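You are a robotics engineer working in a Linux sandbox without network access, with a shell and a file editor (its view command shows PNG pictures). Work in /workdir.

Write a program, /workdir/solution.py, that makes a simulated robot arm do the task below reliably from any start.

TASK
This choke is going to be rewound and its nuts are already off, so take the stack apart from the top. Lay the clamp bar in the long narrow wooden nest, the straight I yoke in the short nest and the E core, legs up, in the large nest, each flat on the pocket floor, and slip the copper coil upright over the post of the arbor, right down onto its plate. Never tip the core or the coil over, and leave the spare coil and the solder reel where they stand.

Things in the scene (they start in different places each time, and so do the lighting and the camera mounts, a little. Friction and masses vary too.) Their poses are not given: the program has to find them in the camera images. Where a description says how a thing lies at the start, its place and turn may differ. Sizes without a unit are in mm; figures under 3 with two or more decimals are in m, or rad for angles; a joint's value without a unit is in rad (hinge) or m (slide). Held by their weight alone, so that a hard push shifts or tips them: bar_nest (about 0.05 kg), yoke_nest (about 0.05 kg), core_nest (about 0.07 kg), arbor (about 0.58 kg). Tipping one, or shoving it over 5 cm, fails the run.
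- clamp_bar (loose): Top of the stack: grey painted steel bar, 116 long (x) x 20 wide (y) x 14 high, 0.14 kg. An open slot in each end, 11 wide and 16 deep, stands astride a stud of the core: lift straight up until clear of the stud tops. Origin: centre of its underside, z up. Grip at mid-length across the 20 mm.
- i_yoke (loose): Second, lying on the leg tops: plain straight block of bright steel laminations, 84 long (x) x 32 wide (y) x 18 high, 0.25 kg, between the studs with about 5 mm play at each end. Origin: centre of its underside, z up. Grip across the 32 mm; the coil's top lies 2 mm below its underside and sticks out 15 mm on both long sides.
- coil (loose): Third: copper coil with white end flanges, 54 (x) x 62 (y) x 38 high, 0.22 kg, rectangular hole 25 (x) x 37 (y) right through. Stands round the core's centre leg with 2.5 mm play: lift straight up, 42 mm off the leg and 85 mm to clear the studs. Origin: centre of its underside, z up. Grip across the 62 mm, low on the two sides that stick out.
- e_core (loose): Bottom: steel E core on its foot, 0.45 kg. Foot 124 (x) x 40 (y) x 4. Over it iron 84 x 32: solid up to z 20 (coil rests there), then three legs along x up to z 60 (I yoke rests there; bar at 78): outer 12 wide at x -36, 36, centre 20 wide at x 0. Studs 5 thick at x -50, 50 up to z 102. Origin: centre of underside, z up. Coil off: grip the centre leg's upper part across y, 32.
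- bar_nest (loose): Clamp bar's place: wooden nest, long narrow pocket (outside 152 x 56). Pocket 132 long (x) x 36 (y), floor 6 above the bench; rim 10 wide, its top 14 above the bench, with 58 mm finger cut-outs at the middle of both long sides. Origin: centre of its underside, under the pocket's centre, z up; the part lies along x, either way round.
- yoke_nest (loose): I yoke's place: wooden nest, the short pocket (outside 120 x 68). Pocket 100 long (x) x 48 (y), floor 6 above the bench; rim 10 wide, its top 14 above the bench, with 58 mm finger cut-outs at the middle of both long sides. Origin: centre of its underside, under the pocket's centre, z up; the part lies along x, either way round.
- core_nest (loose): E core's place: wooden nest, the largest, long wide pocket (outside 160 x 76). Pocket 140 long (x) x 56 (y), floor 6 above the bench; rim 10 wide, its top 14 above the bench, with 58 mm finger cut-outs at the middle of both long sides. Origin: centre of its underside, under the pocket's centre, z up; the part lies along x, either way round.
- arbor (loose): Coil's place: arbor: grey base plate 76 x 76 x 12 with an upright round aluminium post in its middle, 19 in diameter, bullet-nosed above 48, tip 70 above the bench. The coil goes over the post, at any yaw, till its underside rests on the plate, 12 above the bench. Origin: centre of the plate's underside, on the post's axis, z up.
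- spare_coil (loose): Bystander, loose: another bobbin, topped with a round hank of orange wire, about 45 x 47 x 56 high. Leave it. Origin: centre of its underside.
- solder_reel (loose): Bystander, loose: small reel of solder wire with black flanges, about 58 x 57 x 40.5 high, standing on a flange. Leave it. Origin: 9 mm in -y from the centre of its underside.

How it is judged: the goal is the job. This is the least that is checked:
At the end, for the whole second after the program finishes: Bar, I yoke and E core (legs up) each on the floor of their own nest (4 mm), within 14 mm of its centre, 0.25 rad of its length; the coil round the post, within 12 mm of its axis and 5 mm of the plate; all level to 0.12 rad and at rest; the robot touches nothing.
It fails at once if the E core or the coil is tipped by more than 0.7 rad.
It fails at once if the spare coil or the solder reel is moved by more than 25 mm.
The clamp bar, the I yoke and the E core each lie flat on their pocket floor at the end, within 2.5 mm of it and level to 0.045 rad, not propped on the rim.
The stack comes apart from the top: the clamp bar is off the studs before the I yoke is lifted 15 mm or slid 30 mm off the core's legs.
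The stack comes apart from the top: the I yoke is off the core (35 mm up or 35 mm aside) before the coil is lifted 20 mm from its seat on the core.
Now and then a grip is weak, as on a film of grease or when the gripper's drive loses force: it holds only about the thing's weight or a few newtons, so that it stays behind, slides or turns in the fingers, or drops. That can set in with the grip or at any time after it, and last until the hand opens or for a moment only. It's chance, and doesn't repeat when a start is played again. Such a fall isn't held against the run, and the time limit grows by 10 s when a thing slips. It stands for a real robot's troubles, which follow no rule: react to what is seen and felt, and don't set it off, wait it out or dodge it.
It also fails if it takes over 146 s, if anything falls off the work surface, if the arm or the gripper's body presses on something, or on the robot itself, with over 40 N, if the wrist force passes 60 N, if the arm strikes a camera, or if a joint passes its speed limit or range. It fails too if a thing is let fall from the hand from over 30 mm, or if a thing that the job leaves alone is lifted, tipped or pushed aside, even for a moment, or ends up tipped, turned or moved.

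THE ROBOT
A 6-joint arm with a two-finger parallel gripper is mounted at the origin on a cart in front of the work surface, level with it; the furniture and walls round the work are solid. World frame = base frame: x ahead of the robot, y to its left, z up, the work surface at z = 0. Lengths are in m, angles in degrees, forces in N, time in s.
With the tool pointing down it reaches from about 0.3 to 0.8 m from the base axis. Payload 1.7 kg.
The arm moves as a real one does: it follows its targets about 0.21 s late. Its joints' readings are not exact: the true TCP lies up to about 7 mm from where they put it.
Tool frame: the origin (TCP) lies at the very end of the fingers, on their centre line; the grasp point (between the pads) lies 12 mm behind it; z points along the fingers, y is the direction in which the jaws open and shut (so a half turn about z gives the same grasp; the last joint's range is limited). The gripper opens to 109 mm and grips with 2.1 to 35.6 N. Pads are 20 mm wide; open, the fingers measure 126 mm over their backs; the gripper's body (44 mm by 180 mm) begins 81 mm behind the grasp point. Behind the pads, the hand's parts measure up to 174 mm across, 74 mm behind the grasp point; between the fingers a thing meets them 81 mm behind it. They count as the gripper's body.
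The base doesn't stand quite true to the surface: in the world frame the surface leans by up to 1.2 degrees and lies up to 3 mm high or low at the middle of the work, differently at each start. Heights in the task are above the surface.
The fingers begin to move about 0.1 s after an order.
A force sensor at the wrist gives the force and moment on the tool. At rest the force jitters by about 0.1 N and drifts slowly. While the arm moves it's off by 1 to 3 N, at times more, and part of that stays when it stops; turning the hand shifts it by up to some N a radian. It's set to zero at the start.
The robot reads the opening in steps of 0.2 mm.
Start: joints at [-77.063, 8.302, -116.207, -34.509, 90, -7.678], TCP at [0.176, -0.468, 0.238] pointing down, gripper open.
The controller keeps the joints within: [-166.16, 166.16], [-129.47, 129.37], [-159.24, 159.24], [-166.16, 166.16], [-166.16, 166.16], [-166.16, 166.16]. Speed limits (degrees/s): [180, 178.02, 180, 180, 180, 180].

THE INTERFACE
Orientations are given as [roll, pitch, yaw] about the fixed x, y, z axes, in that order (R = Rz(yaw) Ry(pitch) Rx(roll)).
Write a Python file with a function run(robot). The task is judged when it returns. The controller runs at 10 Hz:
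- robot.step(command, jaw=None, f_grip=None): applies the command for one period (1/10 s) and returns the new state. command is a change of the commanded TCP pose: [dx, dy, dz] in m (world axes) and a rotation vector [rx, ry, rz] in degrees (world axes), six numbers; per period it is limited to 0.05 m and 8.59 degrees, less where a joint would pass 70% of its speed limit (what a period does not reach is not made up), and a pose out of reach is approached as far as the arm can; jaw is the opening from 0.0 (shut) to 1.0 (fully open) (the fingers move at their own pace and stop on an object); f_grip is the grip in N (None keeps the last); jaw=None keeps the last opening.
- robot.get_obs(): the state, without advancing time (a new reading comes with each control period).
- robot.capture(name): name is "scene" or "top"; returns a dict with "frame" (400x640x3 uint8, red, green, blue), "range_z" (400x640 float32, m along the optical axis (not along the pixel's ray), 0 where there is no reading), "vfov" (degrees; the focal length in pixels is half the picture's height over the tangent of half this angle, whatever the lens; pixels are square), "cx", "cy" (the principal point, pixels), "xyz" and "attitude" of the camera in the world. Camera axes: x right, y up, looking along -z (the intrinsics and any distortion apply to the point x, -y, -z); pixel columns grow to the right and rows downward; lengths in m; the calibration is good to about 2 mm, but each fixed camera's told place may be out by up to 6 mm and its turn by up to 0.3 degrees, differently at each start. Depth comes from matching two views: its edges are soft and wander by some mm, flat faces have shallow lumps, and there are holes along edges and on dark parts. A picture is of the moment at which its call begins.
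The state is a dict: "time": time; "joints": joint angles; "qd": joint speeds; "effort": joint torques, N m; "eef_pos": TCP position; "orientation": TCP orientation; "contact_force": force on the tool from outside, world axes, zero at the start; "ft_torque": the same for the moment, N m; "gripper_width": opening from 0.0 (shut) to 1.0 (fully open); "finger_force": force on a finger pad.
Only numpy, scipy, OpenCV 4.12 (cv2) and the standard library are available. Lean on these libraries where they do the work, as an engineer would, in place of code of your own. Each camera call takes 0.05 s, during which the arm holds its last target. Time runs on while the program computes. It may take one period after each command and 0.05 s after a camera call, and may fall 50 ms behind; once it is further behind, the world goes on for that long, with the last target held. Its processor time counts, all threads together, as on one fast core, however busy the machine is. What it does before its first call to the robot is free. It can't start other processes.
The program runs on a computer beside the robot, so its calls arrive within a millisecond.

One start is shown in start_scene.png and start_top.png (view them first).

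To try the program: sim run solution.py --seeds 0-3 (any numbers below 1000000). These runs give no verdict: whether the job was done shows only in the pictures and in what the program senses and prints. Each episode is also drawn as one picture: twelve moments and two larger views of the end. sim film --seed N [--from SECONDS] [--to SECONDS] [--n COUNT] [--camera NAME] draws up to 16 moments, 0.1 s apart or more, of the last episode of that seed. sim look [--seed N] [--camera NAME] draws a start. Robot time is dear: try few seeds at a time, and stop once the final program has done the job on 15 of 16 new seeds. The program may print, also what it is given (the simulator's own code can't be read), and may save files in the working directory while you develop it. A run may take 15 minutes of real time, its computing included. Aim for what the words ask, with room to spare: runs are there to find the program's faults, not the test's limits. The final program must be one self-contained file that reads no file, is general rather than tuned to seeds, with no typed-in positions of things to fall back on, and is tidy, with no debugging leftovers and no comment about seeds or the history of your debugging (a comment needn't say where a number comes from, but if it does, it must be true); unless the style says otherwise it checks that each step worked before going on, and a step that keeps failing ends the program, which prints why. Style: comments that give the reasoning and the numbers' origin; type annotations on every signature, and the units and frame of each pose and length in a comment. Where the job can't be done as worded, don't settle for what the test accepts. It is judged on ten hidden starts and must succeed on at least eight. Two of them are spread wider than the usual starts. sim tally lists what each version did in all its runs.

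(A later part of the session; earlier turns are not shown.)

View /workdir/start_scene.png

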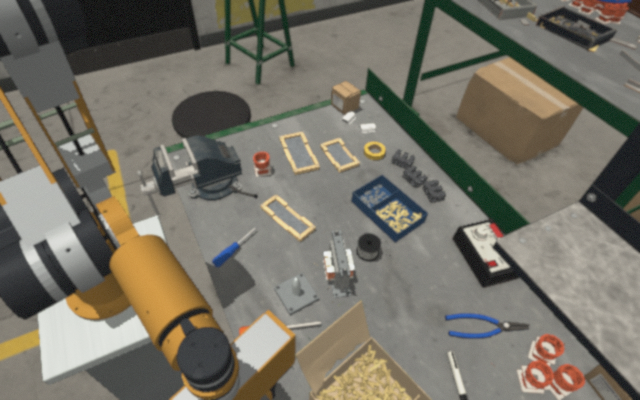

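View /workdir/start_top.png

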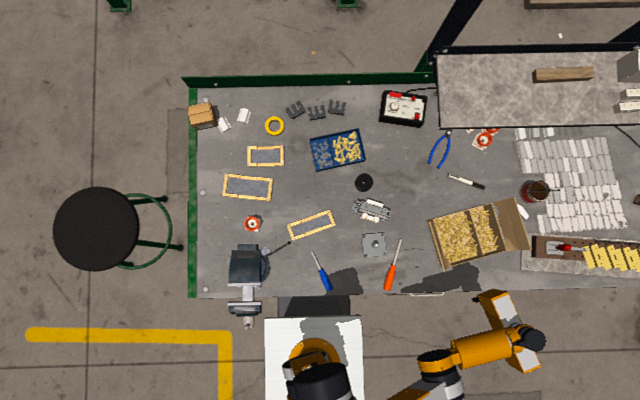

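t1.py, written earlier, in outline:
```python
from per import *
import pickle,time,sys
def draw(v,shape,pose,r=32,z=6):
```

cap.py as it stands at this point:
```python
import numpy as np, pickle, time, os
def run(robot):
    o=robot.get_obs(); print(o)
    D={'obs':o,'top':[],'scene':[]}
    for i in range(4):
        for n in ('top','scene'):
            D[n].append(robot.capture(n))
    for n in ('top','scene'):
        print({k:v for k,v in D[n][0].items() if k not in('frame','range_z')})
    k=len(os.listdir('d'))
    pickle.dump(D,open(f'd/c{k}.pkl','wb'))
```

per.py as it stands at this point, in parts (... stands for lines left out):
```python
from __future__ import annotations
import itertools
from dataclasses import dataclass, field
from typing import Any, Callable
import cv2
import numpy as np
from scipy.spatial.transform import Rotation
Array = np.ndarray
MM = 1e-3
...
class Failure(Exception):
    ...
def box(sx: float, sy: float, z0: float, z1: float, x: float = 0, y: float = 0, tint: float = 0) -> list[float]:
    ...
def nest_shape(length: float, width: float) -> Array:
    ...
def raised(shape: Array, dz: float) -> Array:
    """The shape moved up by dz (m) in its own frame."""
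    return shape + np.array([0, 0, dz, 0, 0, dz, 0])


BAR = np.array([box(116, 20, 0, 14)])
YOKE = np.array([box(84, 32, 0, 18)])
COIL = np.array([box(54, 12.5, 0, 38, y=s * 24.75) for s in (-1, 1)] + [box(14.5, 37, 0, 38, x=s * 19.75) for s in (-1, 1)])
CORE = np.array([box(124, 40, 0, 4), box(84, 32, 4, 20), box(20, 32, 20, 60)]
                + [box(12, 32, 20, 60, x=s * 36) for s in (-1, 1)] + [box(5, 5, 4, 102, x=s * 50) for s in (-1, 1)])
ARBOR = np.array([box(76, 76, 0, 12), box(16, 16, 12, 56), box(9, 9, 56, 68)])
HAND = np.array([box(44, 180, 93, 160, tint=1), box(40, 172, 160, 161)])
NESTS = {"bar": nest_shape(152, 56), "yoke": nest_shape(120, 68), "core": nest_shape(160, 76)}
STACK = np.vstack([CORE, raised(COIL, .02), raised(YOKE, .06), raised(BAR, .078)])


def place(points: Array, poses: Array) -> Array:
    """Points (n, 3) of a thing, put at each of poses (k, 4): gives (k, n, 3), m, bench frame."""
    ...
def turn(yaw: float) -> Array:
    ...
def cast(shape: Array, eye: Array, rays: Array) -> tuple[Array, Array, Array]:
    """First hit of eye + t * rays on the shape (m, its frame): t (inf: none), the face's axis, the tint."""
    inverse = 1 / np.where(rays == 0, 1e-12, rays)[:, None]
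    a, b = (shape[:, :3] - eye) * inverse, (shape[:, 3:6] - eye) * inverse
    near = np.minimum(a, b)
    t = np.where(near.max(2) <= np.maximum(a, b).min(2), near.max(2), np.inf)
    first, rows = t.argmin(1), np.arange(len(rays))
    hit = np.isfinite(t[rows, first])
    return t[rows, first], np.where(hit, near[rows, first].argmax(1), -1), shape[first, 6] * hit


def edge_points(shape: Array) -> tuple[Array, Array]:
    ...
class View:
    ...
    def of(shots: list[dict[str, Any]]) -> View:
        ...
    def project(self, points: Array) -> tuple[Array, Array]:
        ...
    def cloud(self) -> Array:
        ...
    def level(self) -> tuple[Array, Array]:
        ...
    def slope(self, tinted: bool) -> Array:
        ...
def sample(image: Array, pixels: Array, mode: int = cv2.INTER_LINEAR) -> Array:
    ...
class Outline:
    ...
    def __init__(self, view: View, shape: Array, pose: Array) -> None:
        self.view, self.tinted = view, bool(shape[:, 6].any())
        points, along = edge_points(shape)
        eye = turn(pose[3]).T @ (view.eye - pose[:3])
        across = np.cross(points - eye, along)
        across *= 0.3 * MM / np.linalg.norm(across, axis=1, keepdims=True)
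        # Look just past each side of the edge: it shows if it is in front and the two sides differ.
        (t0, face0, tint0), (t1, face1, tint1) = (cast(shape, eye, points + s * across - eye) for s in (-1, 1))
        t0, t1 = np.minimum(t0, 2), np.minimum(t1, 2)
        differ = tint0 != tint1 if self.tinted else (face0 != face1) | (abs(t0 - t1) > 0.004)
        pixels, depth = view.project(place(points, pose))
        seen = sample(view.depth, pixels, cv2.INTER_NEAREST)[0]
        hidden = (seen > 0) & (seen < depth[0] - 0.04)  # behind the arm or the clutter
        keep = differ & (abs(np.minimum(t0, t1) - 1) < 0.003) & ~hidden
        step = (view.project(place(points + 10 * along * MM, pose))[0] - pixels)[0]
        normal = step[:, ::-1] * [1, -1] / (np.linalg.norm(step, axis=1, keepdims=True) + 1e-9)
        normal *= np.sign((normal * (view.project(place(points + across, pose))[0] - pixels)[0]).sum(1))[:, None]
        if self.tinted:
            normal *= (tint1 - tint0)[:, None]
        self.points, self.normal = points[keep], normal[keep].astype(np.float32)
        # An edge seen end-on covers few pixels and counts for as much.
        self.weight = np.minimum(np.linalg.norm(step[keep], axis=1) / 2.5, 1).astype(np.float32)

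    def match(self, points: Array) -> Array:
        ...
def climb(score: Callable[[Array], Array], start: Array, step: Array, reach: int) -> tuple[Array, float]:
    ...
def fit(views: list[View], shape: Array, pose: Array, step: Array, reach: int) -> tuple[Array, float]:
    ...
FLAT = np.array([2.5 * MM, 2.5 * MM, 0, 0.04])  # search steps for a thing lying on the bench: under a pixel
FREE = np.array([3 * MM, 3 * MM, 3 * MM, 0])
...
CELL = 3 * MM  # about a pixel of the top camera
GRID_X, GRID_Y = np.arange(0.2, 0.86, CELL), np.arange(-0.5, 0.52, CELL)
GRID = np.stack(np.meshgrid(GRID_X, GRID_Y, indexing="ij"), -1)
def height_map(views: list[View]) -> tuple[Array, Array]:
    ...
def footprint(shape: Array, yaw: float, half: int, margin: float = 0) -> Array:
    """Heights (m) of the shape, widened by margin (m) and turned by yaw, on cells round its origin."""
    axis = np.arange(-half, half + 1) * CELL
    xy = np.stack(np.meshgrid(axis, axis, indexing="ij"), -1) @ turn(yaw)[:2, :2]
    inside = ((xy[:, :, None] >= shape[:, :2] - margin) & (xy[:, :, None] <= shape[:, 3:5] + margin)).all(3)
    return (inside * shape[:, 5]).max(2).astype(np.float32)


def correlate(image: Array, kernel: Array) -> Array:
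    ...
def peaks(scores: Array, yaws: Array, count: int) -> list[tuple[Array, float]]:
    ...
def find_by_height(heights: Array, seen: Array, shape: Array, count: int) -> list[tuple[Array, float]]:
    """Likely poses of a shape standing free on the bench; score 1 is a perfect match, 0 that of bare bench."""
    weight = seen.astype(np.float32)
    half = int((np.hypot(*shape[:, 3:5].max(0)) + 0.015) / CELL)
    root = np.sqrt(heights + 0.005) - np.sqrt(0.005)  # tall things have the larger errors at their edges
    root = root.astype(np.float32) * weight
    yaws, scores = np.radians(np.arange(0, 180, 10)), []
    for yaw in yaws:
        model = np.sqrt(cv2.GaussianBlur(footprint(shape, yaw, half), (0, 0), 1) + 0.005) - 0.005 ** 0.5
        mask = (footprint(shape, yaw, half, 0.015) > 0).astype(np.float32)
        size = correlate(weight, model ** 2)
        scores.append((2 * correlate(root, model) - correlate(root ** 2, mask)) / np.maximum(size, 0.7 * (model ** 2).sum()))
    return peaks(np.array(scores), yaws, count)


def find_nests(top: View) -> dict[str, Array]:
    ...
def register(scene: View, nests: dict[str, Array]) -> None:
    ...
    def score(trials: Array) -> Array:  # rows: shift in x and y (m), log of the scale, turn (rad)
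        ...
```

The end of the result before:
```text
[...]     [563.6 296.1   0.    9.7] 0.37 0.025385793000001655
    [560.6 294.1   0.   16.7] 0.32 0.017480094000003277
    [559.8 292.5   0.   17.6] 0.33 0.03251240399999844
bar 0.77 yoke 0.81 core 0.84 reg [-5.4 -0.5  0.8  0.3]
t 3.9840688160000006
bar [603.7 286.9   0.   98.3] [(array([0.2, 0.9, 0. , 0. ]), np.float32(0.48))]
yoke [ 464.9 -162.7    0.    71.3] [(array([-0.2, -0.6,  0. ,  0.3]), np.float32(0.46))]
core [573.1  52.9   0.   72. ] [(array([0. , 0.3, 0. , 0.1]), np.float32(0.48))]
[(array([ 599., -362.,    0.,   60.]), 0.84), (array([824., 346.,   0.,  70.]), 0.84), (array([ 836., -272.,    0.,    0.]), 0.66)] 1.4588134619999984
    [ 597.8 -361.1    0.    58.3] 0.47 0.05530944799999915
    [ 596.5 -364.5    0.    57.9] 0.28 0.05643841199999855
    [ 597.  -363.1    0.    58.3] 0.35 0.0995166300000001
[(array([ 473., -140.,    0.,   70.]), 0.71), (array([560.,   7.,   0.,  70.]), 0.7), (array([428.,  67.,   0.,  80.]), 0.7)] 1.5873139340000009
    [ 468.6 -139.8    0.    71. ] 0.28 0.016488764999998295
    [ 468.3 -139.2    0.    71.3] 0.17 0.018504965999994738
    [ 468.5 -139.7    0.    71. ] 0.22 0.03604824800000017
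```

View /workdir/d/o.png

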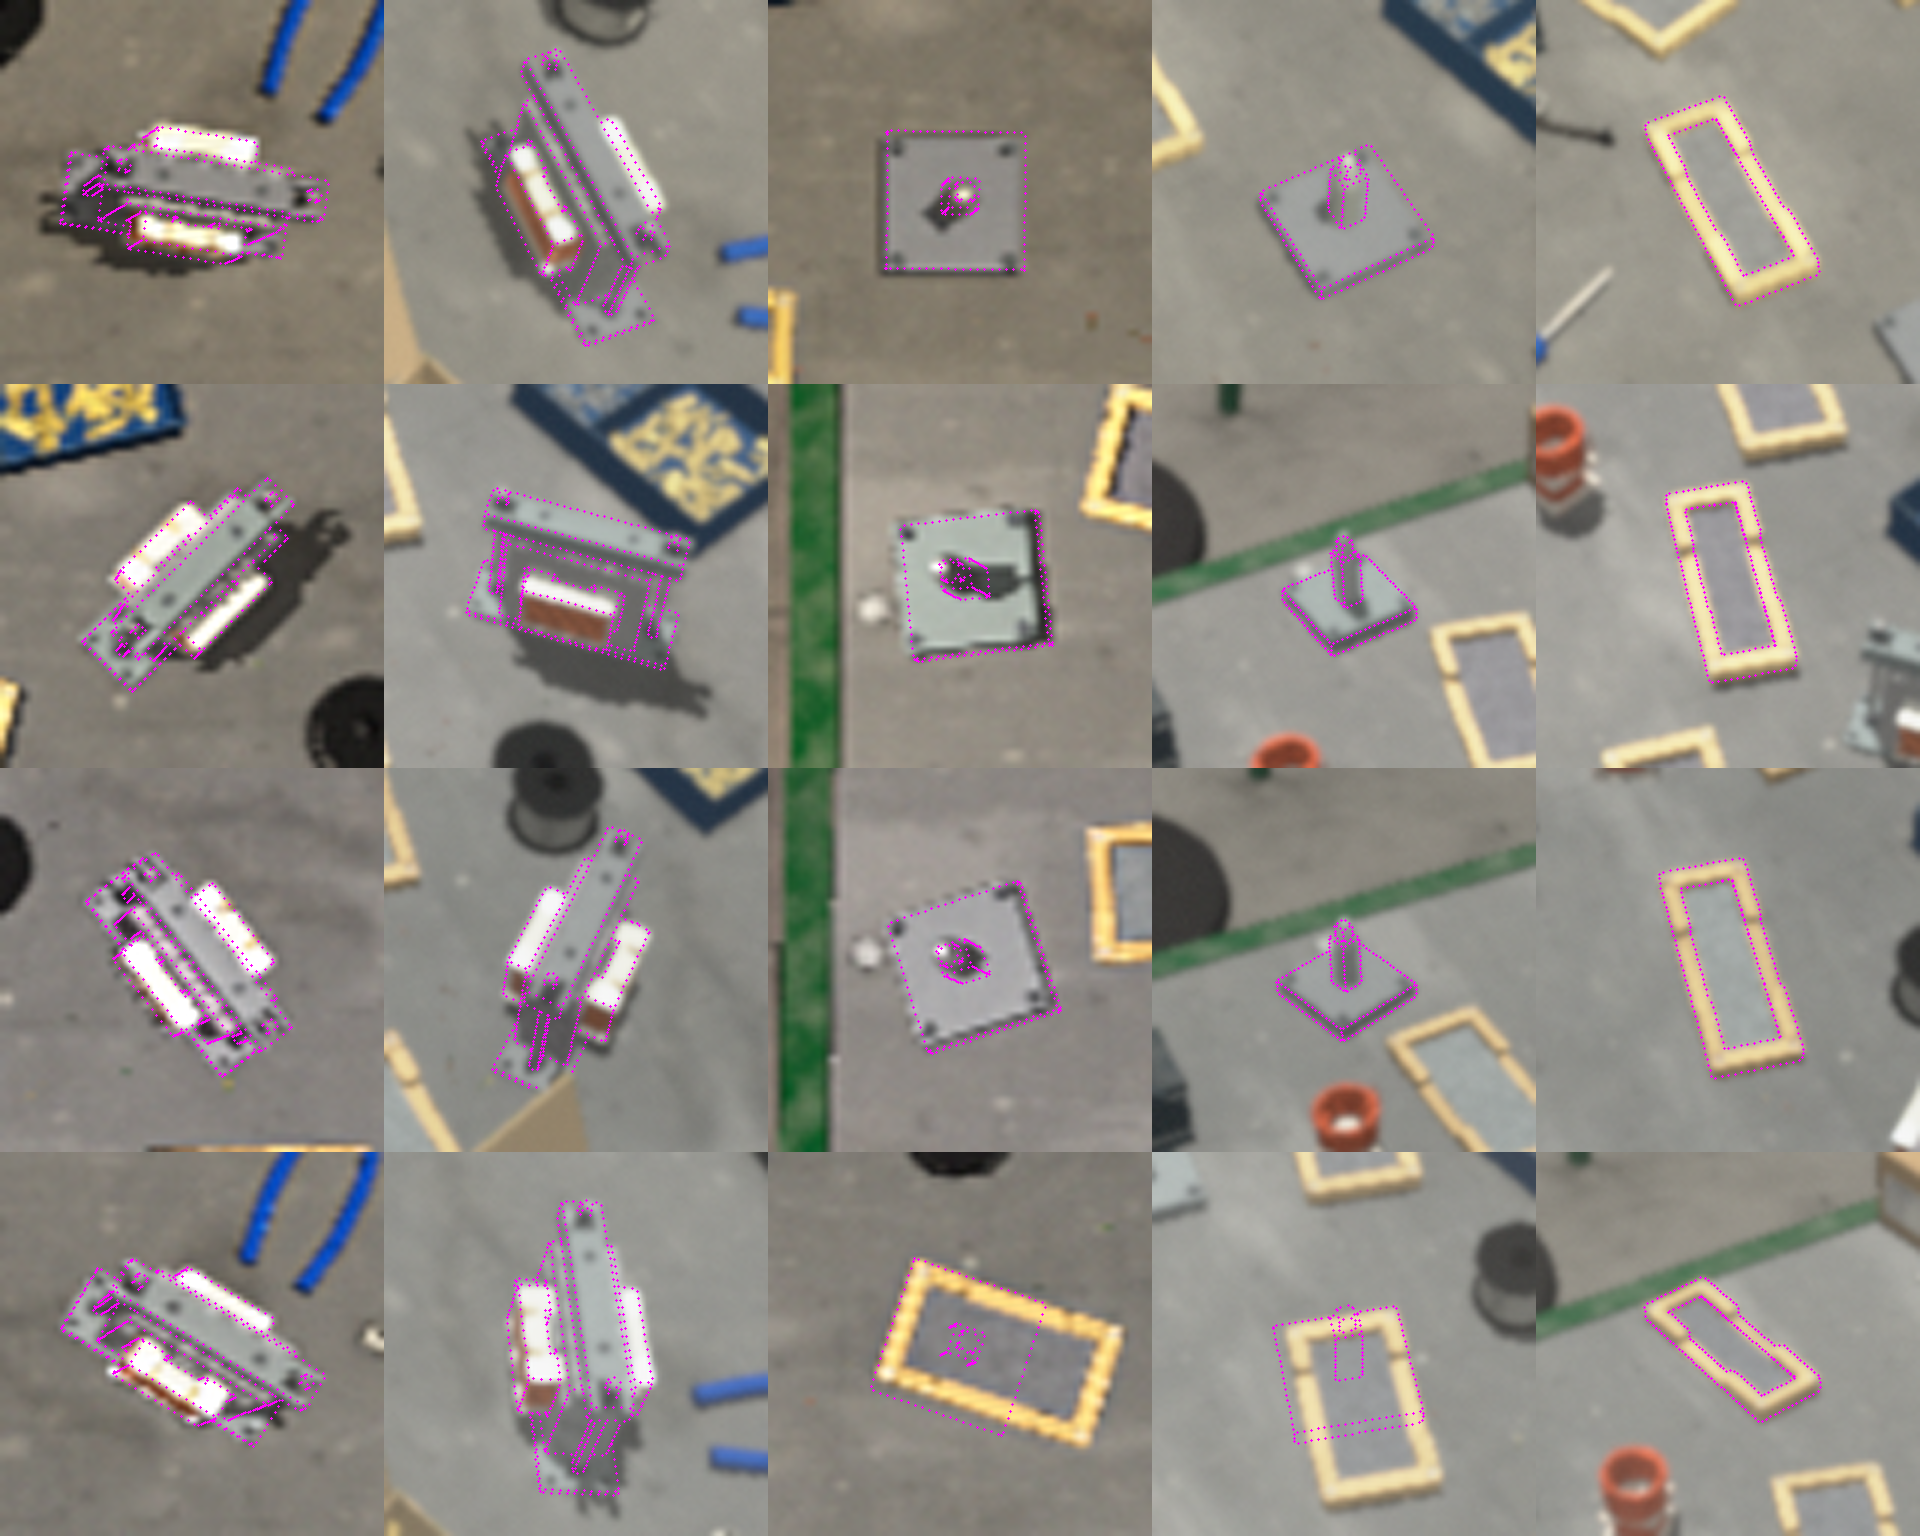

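```bash
cd /workdir; cat > t2.py <<'E'
from t1 import *
rows=[]
for k in (0,2,3):
    D=pickle.load(open(f'd/c{k}.pkl','rb')); top,scene,N,_=setup(D['top'],D['scene'])
    a=draw(scene,NESTS['yoke'],N['yoke'],40,8); c=scene.colour.copy()
    scene.colour=np.repeat(np.clip((c[...,:1]-c[...,2:])*2.5,0,255),3,2); b=draw(scene,NESTS['yoke'],N['yoke'],40,8)
    rows.append(np.hstack([a,b,draw(top,NESTS['yoke'],N['yoke'],32,10)]))
cv2.imwrite('d/o.png',np.vstack(rows))
E
python3 t2.py
```

View /workdir/d/o.png

View /workdir/d/H.png

```text
bar 0.78 yoke 0.82 core 0.83 reg [ 6.6 -5.8 -2.3 -0.3]
bar 0.82 yoke 0.8 core 0.8 reg [-0.6  4.2 -4.2  0.3]
bar 0.77 yoke 0.81 core 0.84 reg [-5.4 -0.5  0.8  0.3]
```

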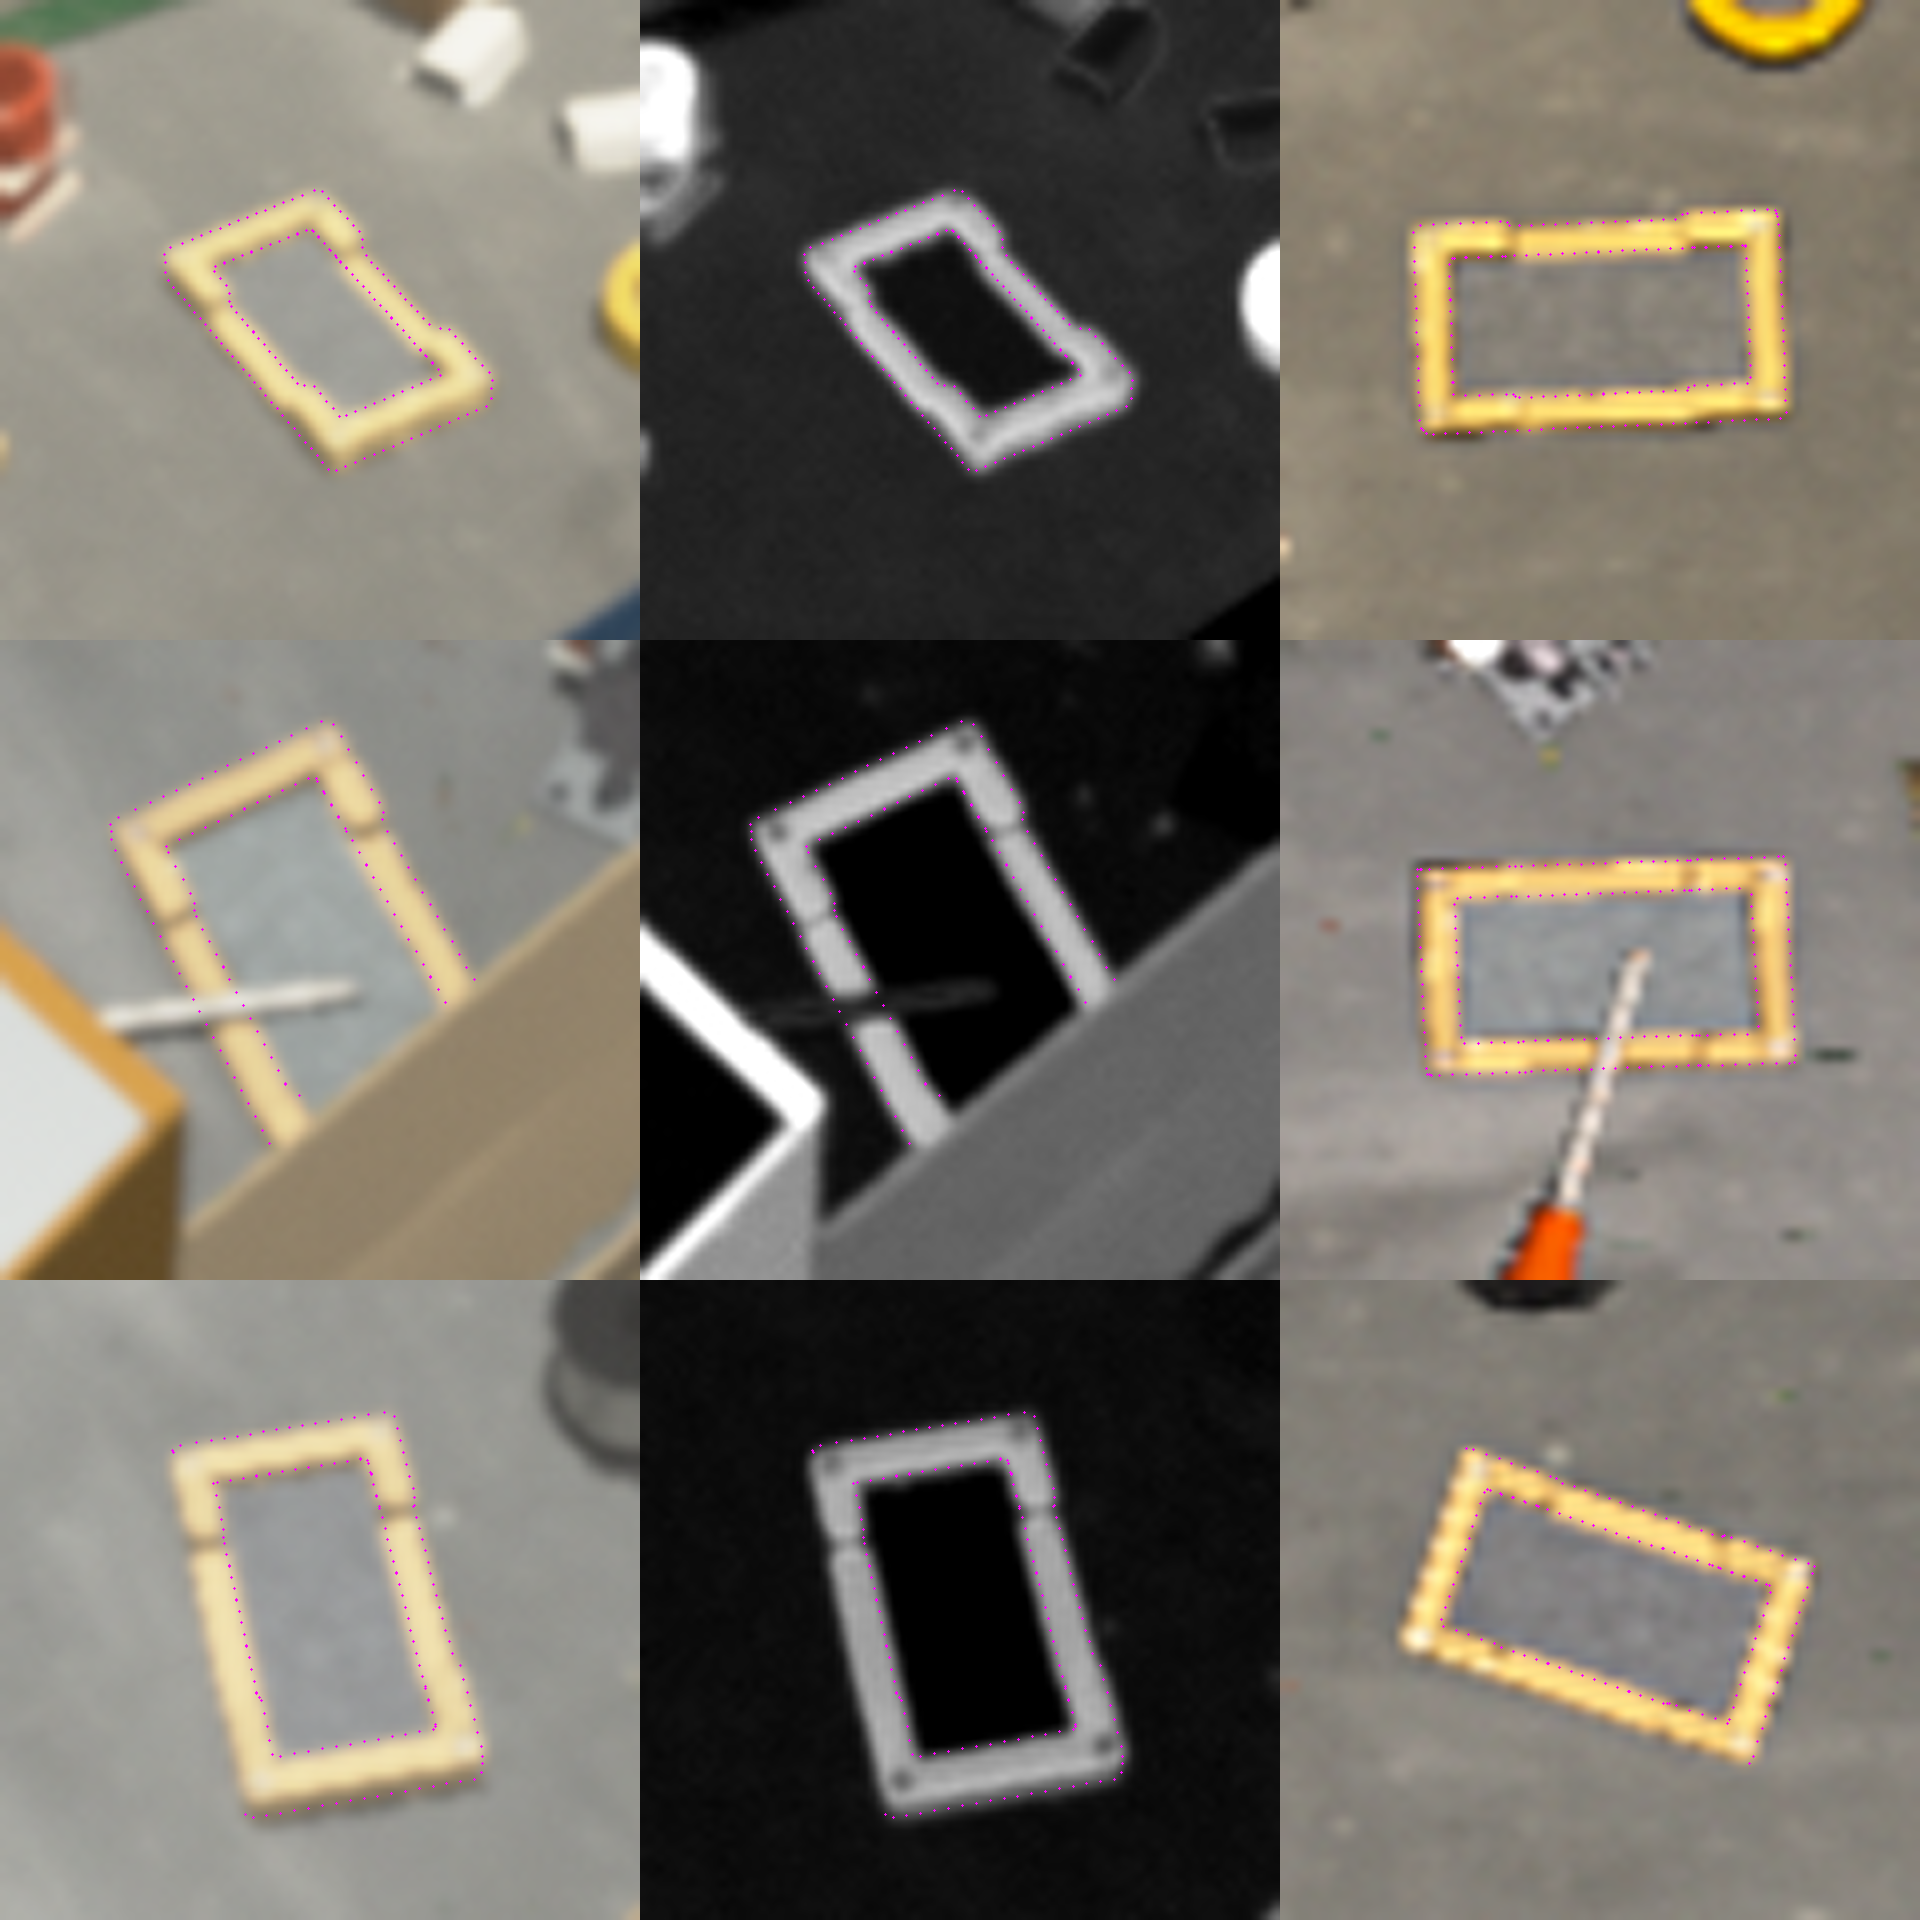

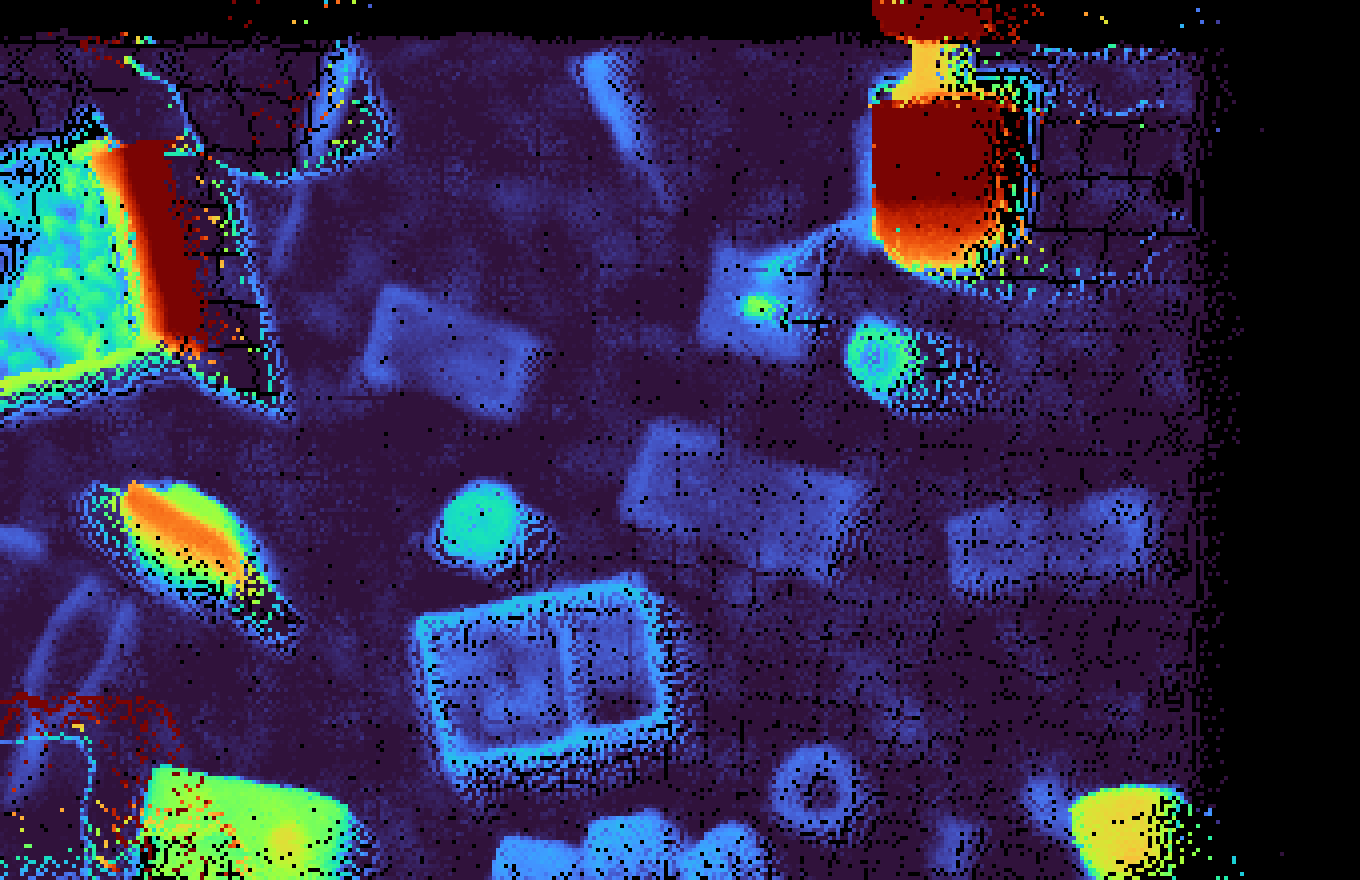

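```bash
cd /workdir; python3 - <<'E'
s=open('per.py').read()
s=s.replace('''    return t[rows, first], np.where(hit, near[rows, first].argmax(1), -1), shape[first, 6] * hit
''','''    face = np.where(hit, near[rows, first].argmax(1), -1)
    return t[rows, first], face, shape[first, 6] * hit * np.where(face == 2, 1, 0.5)  # side faces are dimmer
''')
s=s.replace("normal *= (tint1 - tint0)[:, None]","normal *= np.sign(tint1 - tint0)[:, None]")
s=s.replace("/ 2.5, 1).astype(np.float32)","/ 2.5, 1).astype(np.float32)\n        if self.tinted:\n            self.weight *= abs(tint1 - tint0)[keep]")
s=s.replace("box(9, 9, 56, 68)])","box(9, 9, 56, 68)])\nBOLTS=np.array([box(7,7,12,13.5,a*30,b*30) for a in (-1,1) for b in (-1,1)])")
s=s.replace('''    inside = ((xy[:, :, None] >= shape[:, :2] - margin) & (xy[:, :, None] <= shape[:, 3:5] + margin)).all(3)
    return (inside * shape[:, 5]).max(2).astype(np.float32)''','''    x, y = xy[..., 0].ravel(), xy[..., 1].ravel()
    x0, y0, _, x1, y1, z1, _ = shape.T[:, :, None]
    inside = (x >= x0 - margin) & (x <= x1 + margin) & (y >= y0 - margin) & (y <= y1 + margin)
    return (inside * z1).max(0).reshape(xy.shape[:2]).astype(np.float32)''')
s=s.replace('''    return peaks(np.array(scores), yaws, count)


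def find_nests''','''    tall = cv2.dilate(heights, np.ones((5, 5))) > 0.55 * shape[:, 5].max()
    return peaks(np.where(tall & (np.linalg.norm(GRID, axis=2) < 0.84), scores, -1), yaws, count)


def find_nests''')
open('per.py','w').write(s)
E
cat > t3.py <<'E'
from t1 import *
import cProfile
def ecc(top,scene):
    H,seen=height_map([top,scene]); P=np.dstack([GRID,0*GRID[...,0]])
    I=[sample(v.colour.mean(2),v.project(P)[0]) for v in (top,scene)]
    m=(cv2.dilate((cv2.blur(H,(3,3))>.005).astype(np.uint8),np.ones((13,13)))==0)&(GRID[...,0]>.3)&(GRID[...,0]<.75)&(GRID[...,1]>-.3)&(GRID[...,1]<.3)
    I=[np.clip(cv2.GaussianBlur(a,(0,0),.8)-cv2.GaussianBlur(a,(0,0),2.5),-4,4) for a in I]
    r,W=cv2.findTransformECC(I[0],I[1],np.eye(2,3,dtype=np.float32),cv2.MOTION_TRANSLATION,(3,50,1e-5),m.astype(np.uint8),1)
    return round(r,2),W[::-1,2]*3
for k in range(4):
    D=pickle.load(open(f'd/c{k}.pkl','rb')); top,scene,N,_=setup(D['top'],D['scene']); print('ecc',ecc(top,scene))
    H,seen=height_map([top,scene])
    for sh,sh2 in ((STACK,STACK),(ARBOR,np.vstack([ARBOR,BOLTS]))):
        t=time.process_time();c=find_by_height(H,seen,sh,3); print([(p*U,round(s,2),round(fit([top,scene],sh2,p,FLAT,3)[1],2)) for p,s in c],time.process_time()-t)
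        print('    ',[fit(vs,sh2,c[0][0],FLAT,3)[0]*U for vs in ([top],[scene],[top,scene])])
cProfile.run("setup(D['top'],D['scene']);find_by_height(H,seen,STACK,3)",sort='tottime')
E
python3 t3.py | head -45
cat > t4.py <<'E'
from t1 import *
import copy
shots,log=pickle.load(open('d/h8.pkl','rb'))
top,scene,N,(Rb,ob)=setup([shots[0]['top']],[shots[0]['scene']])
def vw(ref,c):
    v=View.of([c]); v.rotation,v.eye=ref.rotation,ref.eye; return v
data=[]
for s in shots[1:]:
    o=s['obs']; p=np.r_[Rb.T@(o['eef_pos']-ob),np.radians(o['orientation'][2])]
    data.append(([vw(top,s['top']),vw(scene,s['scene'])],p))
def hand(h=160,lw=40,ll=172,w=44,l=180): return np.array([box(w,l,93,h,tint=1),box(lw,ll,h,h+1)])
for h in (150,155,160,165,170,175):
    r=[fit(v,hand(h),p,FREE,4) for v,p in data]; print(h,np.mean([a[1] for a in r]).round(3),np.mean([a[0]-p for a,(v,p) in zip(r,data)],0)*U)
E
python3 t4.py
```

```text
bar 0.78 yoke 0.82 core 0.83 reg [ 6.1 -7.2 -1.8 -0.6]
ecc (0.92, array([ 0.7, -0.1], dtype=float32))
[(array([ 587., -341.,    0.,   80.]), 0.83, np.float32(0.37)), (array([212., 217.,   0.,  90.]), 0.6, np.float32(0.2)), (array([ 584., -371.,    0.,   90.]), 0.56, np.float32(0.29))] 1.8279145860000003
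     [array([ 583.4, -341.2,    0. ,   79.3]), array([ 583.7, -343. ,    0. ,   79.6]), array([ 583.6, -342.7,    0. ,   79.9])]
[(array([ 521., -140.,    0.,   80.]), 0.88, np.float32(0.29)), (array([ 701., -242.,    0.,   30.]), 0.4, np.float32(0.2)), (array([605., 331.,   0.,  80.]), 0.36, np.float32(0.25))] 1.6299619180000011
     [array([ 516.3, -142.7,    0. ,   88.3]), array([ 519.3, -143.3,    0. ,   89. ]), array([ 519.8, -143. ,    0. ,   88.5])]
bar 0.78 yoke 0.8 core 0.77 reg [-6.8  4.4  0.5  1.2]
ecc (0.9, array([0.2, 0.7], dtype=float32))
[(array([ 581., -185.,    0.,  130.]), 0.85, np.float32(0.35)), (array([215., 211.,   0.,  90.]), 0.66, np.float32(0.25)), (array([ 476., -473.,    0.,   90.]), 0.56, np.float32(0.24))] 1.6872439119999996
     [array([ 580.4, -183.7,    0. ,  131.9]), array([ 579. , -185.2,    0. ,  134.2]), array([ 579.4, -184.5,    0. ,  133.2])]
[(array([587., 307.,   0.,  10.]), 0.83, np.float32(0.37)), (array([602., 334.,   0.,  30.]), 0.41, np.float32(0.23)), (array([467., 136.,   0.,  10.]), 0.32, np.float32(0.24))] 1.646083818000001
     [array([589.8, 308.6,   0. ,   5. ]), array([586.4, 306.4,   0. ,   4.3]), array([586.7, 307.9,   0. ,   4. ])]
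bar 0.82 yoke 0.8 core 0.8 reg [-0.9  2.7 -5.   0. ]
ecc (0.92, array([-0.1, -0.1], dtype=float32))
[(array([ 533., -251.,    0.,   30.]), 0.81, np.float32(0.38)), (array([212., 205.,   0.,  90.]), 0.58, np.float32(0.22)), (array([ 467., -476.,    0.,   90.]), 0.58, np.float32(0.19))] 1.3653608939999984
     [array([ 529.1, -250.8,    0. ,   35.9]), array([ 528.3, -252.7,    0. ,   37.2]), array([ 529.1, -251.3,    0. ,   36.3])]
[(array([560., 298.,   0.,  10.]), 0.8, np.float32(0.33)), (array([575., 325.,   0.,  60.]), 0.45, np.float32(0.19)), (array([488., 142.,   0.,  60.]), 0.41, np.float32(0.24))] 1.1818831419999967
     [array([561.1, 295.8,   0. ,  12.3]), array([560.9, 296. ,   0. ,  16.7]), array([560.9, 295.7,   0. ,  13. ])]
bar 0.77 yoke 0.81 core 0.84 reg [-5.9 -2.   1.8  0. ]
ecc (0.94, array([ 0.1, -0.2], dtype=float32))
[(array([ 599., -362.,    0.,   60.]), 0.84, np.float32(0.36)), (array([215., 205.,   0.,  90.]), 0.64, np.float32(0.23)), (array([419.,  73.,   0., 130.]), 0.59, np.float32(0.18))] 1.3788161609999996
     [array([ 597.8, -361.1,    0. ,   58.3]), array([ 596.7, -363.1,    0. ,   57.9]), array([ 597.4, -361.8,    0. ,   58.1])]
[(array([428.,  70.,   0.,  70.]), 0.7, np.float32(0.34)), (array([ 593., -134.,    0.,   20.]), 0.33, np.float32(0.19)), (array([398.,  79.,   0.,  30.]), 0.33, np.float32(0.17))] 1.1794300990000046
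     [array([426.4,  65.9,   0. ,  77.2]), array([426.1,  64.7,   0. ,  78.7]), array([426.4,  65.5,   0. ,  77.3])]
bar 0.77 yoke 0.81 core 0.84 reg [-5.9 -2.   1.8  0. ]
         73282 function calls (73278 primitive calls) in 3.277 seconds

   Ordered by: internal time

   ncalls  tottime  percall  cumtime  percall filename:lineno(function)
      144    2.617    0.018    2.617    0.018 {filter2D}
        2    0.264    0.132    0.373    0.186 per.py:121(cloud)
      394    0.114    0.000    0.114    0.000 shape_base.py:380(stack)
      306    0.028    0.000    0.080    0.000 per.py:234(footprint)
       82    0.027    0.000    0.028    0.000 per.py:116(project)
      602    0.026    0.000    0.026    0.000 {method 'reduce' of 'numpy.ufunc' objects}
      133    0.021    0.000    0.021    0.000 {remap}
        2    0.014    0.007    0.397    0.199 per.py:128(level)
        1    0.012    0.012    0.943    0.943 per.py:258(find_by_height)
      313    0.011    0.000    0.014    0.000 per.py:64(turn)
       56    0.009    0.000    0.055    0.001 per.py:300(<genexpr>)
      612    0.008    0.000    0.010    0.000 _stride_tricks_impl.py:340(_broadcast_to)
       84    0.008    0.000    0.011    0.000 per.py:56(place)
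        1    0.008    0.008    1.806    1.806 per.py:274(find_nests)
       12    0.007    0.001    0.008    0.001 _linalg.py:2442(lstsq)
bar 0.77 yoke 0.81 core 0.84 reg [-5.9 -2.1  1.   0.6]
150 0.318 [ 6.1  0.4 11.7  0. ]
155 0.33 [ 5.7  0.5 10.5  0. ]
160 0.313 [ 5.3  0.3 11.1  0. ]
165 0.319 [ 5.   0.5 12.4  0. ]
170 0.334 [4.5 0.4 9.4 0. ]
175 0.374 [ 3.5  0.5 12.5  0. ]
Traceback (most recent call last):
  File "/workdir/t3.py", line 16, in <module>
    cProfile.run("setup(D['top'],D['scene']);find_by_height(H,seen,STACK,3)",sort='tottime')
    ~~~~~~~~~~~~^^^^^^^^^^^^^^^^^^^^^^^^^^^^^^^^^^^^^^^^^^^^^^^^^^^^^^^^^^^^^^^^^^^^^^^^^^^^
BrokenPipeError: [Errno 32] Broken pipe
```

```bash
cd /workdir; cat >> t4.py <<'E'
from scipy.optimize import minimize
off=np.array([3,.5,0,0])*1e-3
for h in (170,175,180,185,190,195):
    r=[fit(v,hand(h),p+[0,0,.005,0],FREE,4) for v,p in data]; print(h,np.mean([a[1] for a in r]).round(3),np.mean([a[0]-p for a,(v,p) in zip(r,data)],0)*U)
def hand2(x): return np.array([box(x[0],x[1],93,x[2],tint=1),box(x[3],x[4],x[2],x[2]+x[5])])
x=np.array([44,180,180,40,172,1.]); P=[fit(v,hand2(x),p+[0,0,.005,0],FREE,4)[0] for v,p in data]
def sc(x): return np.mean([fit(v,hand2(x),p,FREE/4,1)[1] for (v,_),p in zip(data,P)])
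for it in range(2):
  for i,st in ((2,2),(0,1),(1,1),(3,1),(4,1),(5,.5)):
    c=[x+np.eye(6)[i]*st*k for k in (-2,-1,0,1,2) if x[i]+st*k>0]; s=[sc(a) for a in c]; x=c[int(np.argmax(s))]; print(x,max(s))
    P=[fit(v,hand2(x),p,FREE/2,1)[0] for (v,_),p in zip(data,P)]
for (v,p),q in zip(data,P): print(p*U,(q-p)*U)
cv2.imwrite('d/o.png',np.vstack([np.hstack([draw(data[i][0][c],hand2(x),P[i],60,4) for i in ii]) for ii in ((1,2,3,4),(5,6,7,8)) for c in (0,1)]))
E
python3 t4.py
```

View /workdir/d/o.png

```text
bar 0.77 yoke 0.81 core 0.84 reg [-5.9 -2.1  1.   0.6]
150 0.318 [ 6.1  0.4 11.7  0. ]
155 0.33 [ 5.7  0.5 10.5  0. ]
160 0.313 [ 5.3  0.3 11.1  0. ]
165 0.319 [ 5.   0.5 12.4  0. ]
170 0.334 [4.5 0.4 9.4 0. ]
175 0.374 [ 3.5  0.5 12.5  0. ]
170 0.358 [ 4.1  0.5 14.3  0. ]
175 0.376 [ 3.5  0.5 12.5  0. ]
180 0.366 [3.4 0.4 8.  0. ]
185 0.352 [3.4 0.4 2.8 0. ]
190 0.342 [ 3.5  0.5 -2.5  0. ]
195 0.335 [ 3.5  0.4 -7.4  0. ]
[ 44. 180. 178.  40. 172.   1.] 0.36949837
[ 46. 180. 178.  40. 172.   1.] 0.39822757
[ 46. 179. 178.  40. 172.   1.] 0.39949962
[ 46. 179. 178.  38. 172.   1.] 0.42457235
[ 46. 179. 178.  38. 170.   1.] 0.4375409
[ 46.  179.  178.   38.  170.    0.5] 0.43983635
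[ 46.  179.  176.   38.  170.    0.5] 0.44534105
[ 48.  179.  176.   38.  170.    0.5] 0.45201287
[ 48.  179.  176.   38.  170.    0.5] 0.4523639
[ 48.  179.  176.   37.  170.    0.5] 0.4545749
[ 48.  179.  176.   37.  168.    0.5] 0.4579155
[ 48.  179.  176.   37.  168.    0.5] 0.457717
[ 400.3 -248.   211.6  -90. ] [ 3.   2.4 10.6  0. ]
[ 450.3 -149.   130.5  -90. ] [ 3.   1.7 11.   0. ]
[450.2   0.8 108.6 -45. ] [ 4.1  0.5 12.   0. ]
[450.   50.   38.1 -90. ] [ 4.4  0.5 11.2  0. ]
[450.   50.5  37.9   0.1] [ 3.8  0.9 12.4  0. ]
[450.3  51.2 138.   90. ] [ 5.1 -0.  10.7  0. ]
[500.2 250.8 105.7  90. ] [ 5.9 -2.1 10.7  0. ]
[620.2 150.4  66.7   0. ] [ 3.3 -2.2 12.4  0. ]
[ 600.5 -198.7  151.8    0. ] [ 1.3  0.8 10.9  0. ]
```

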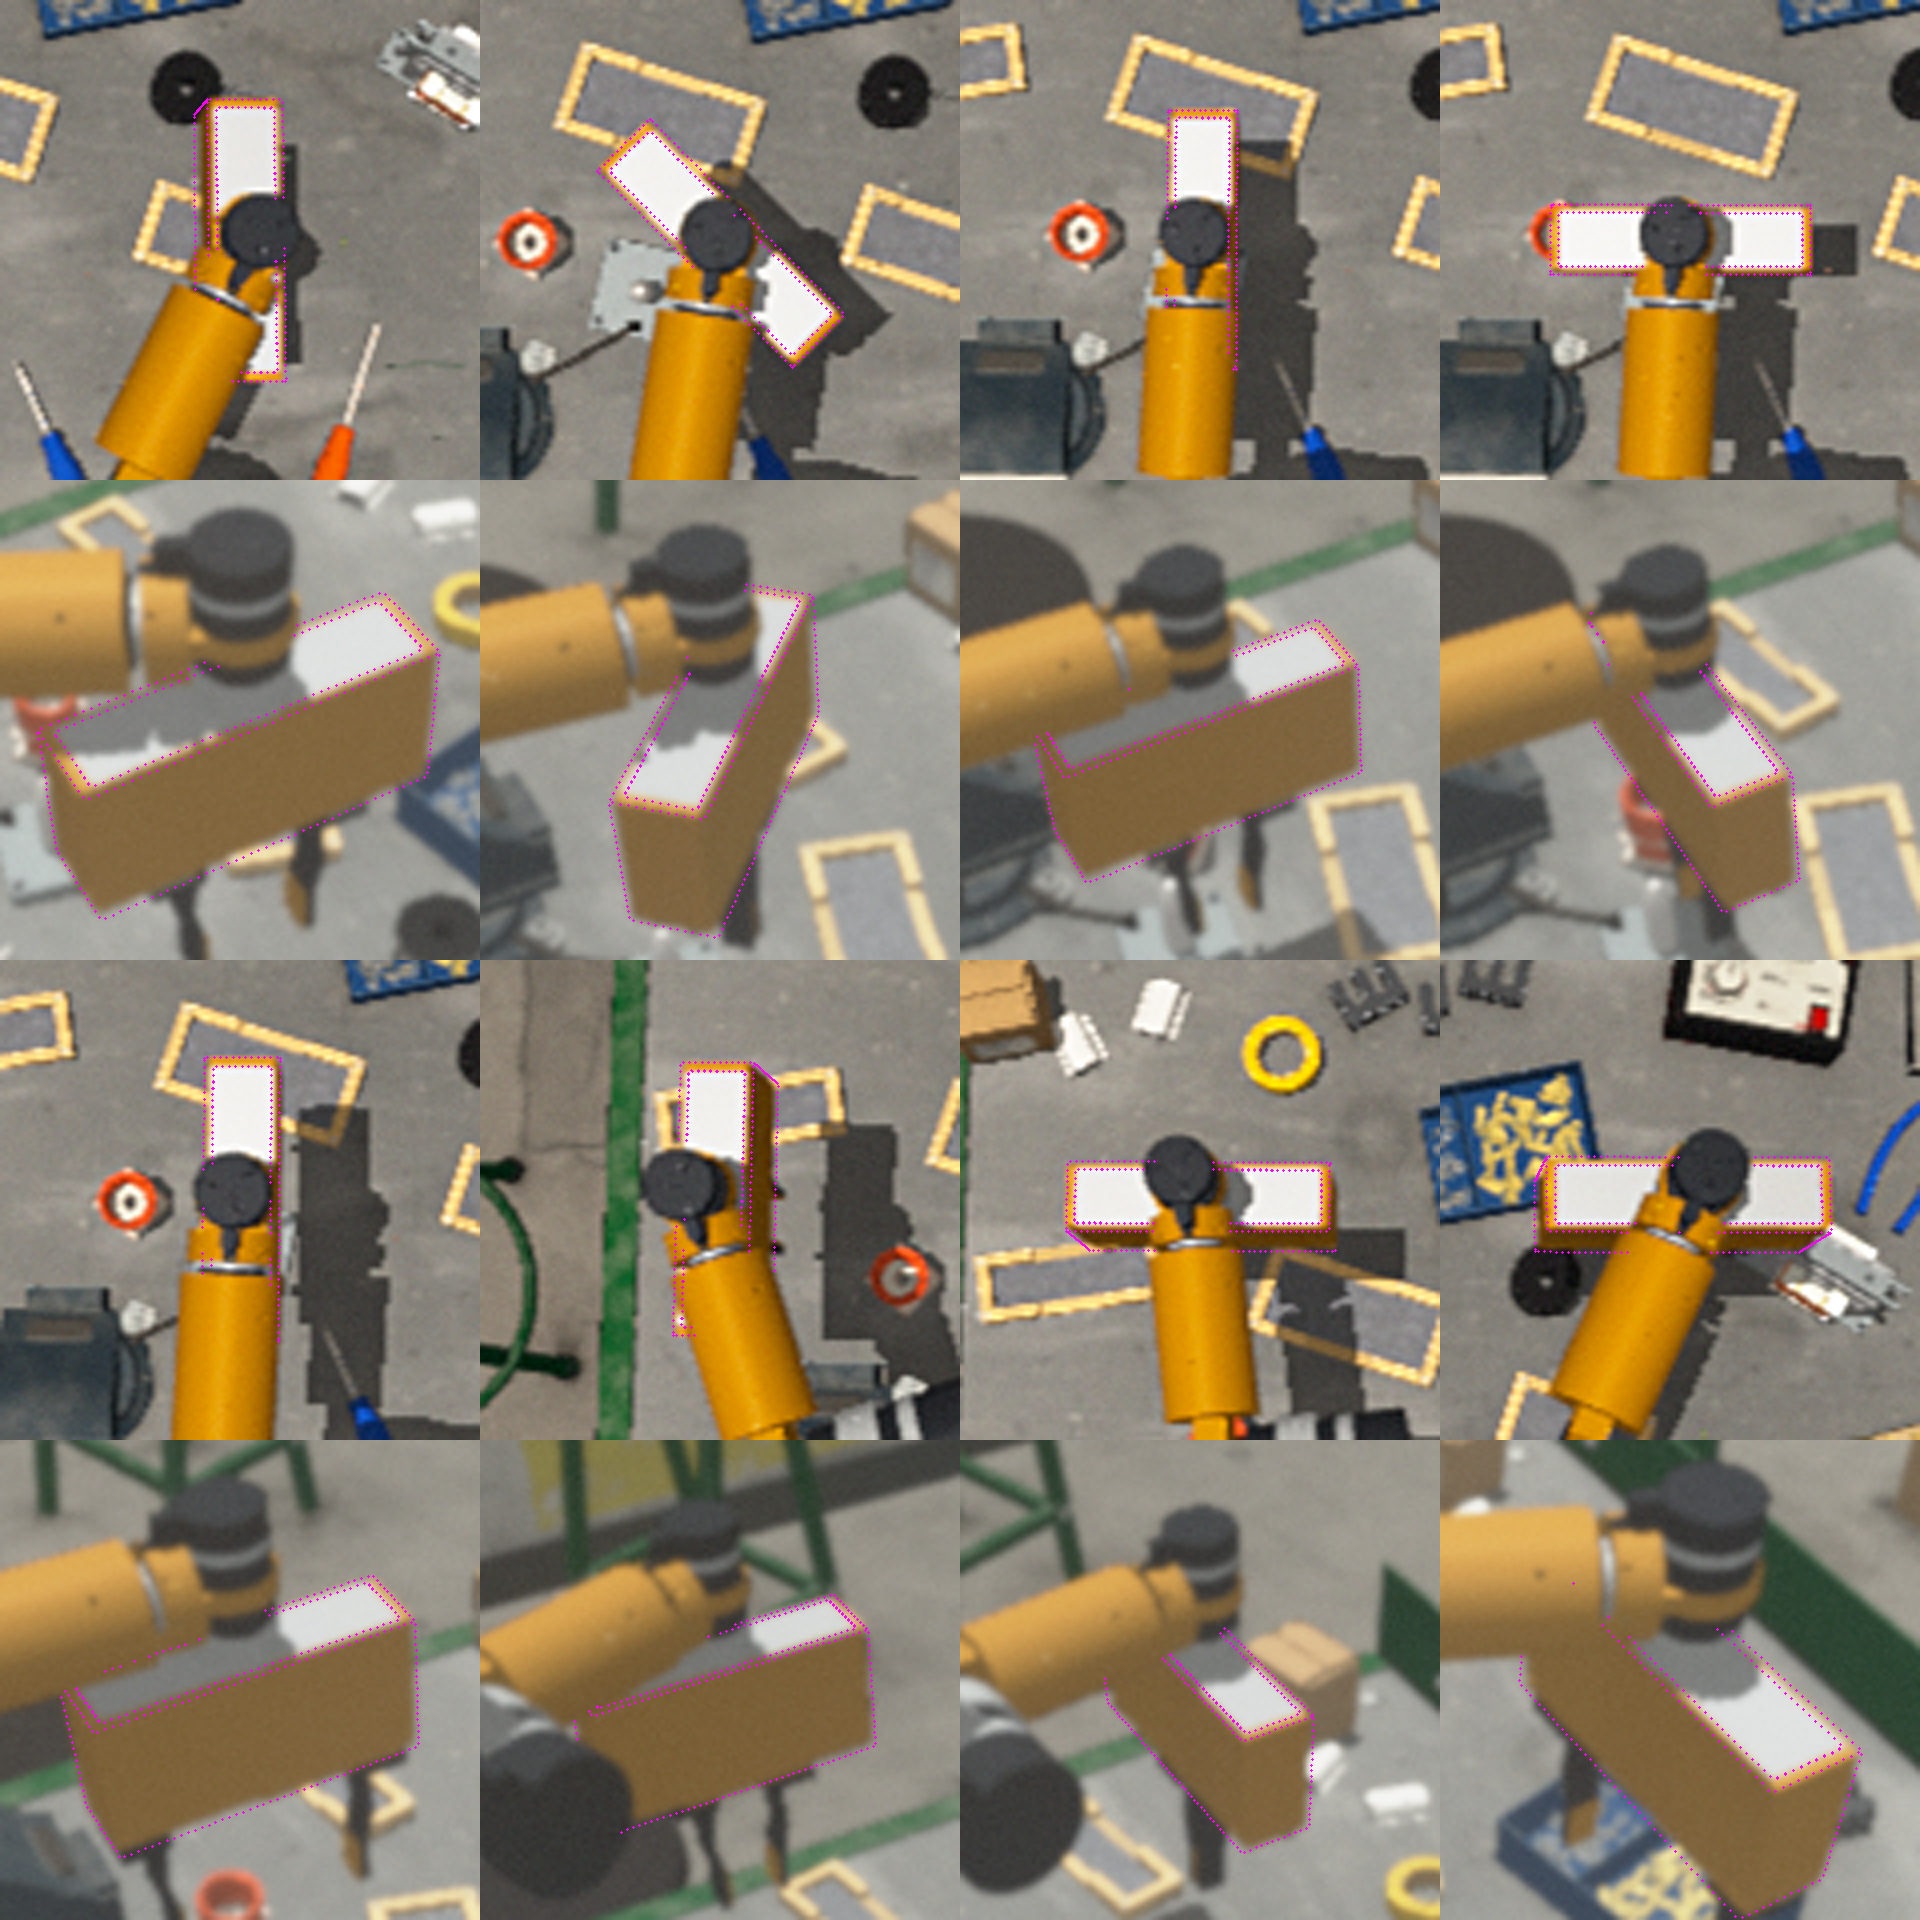

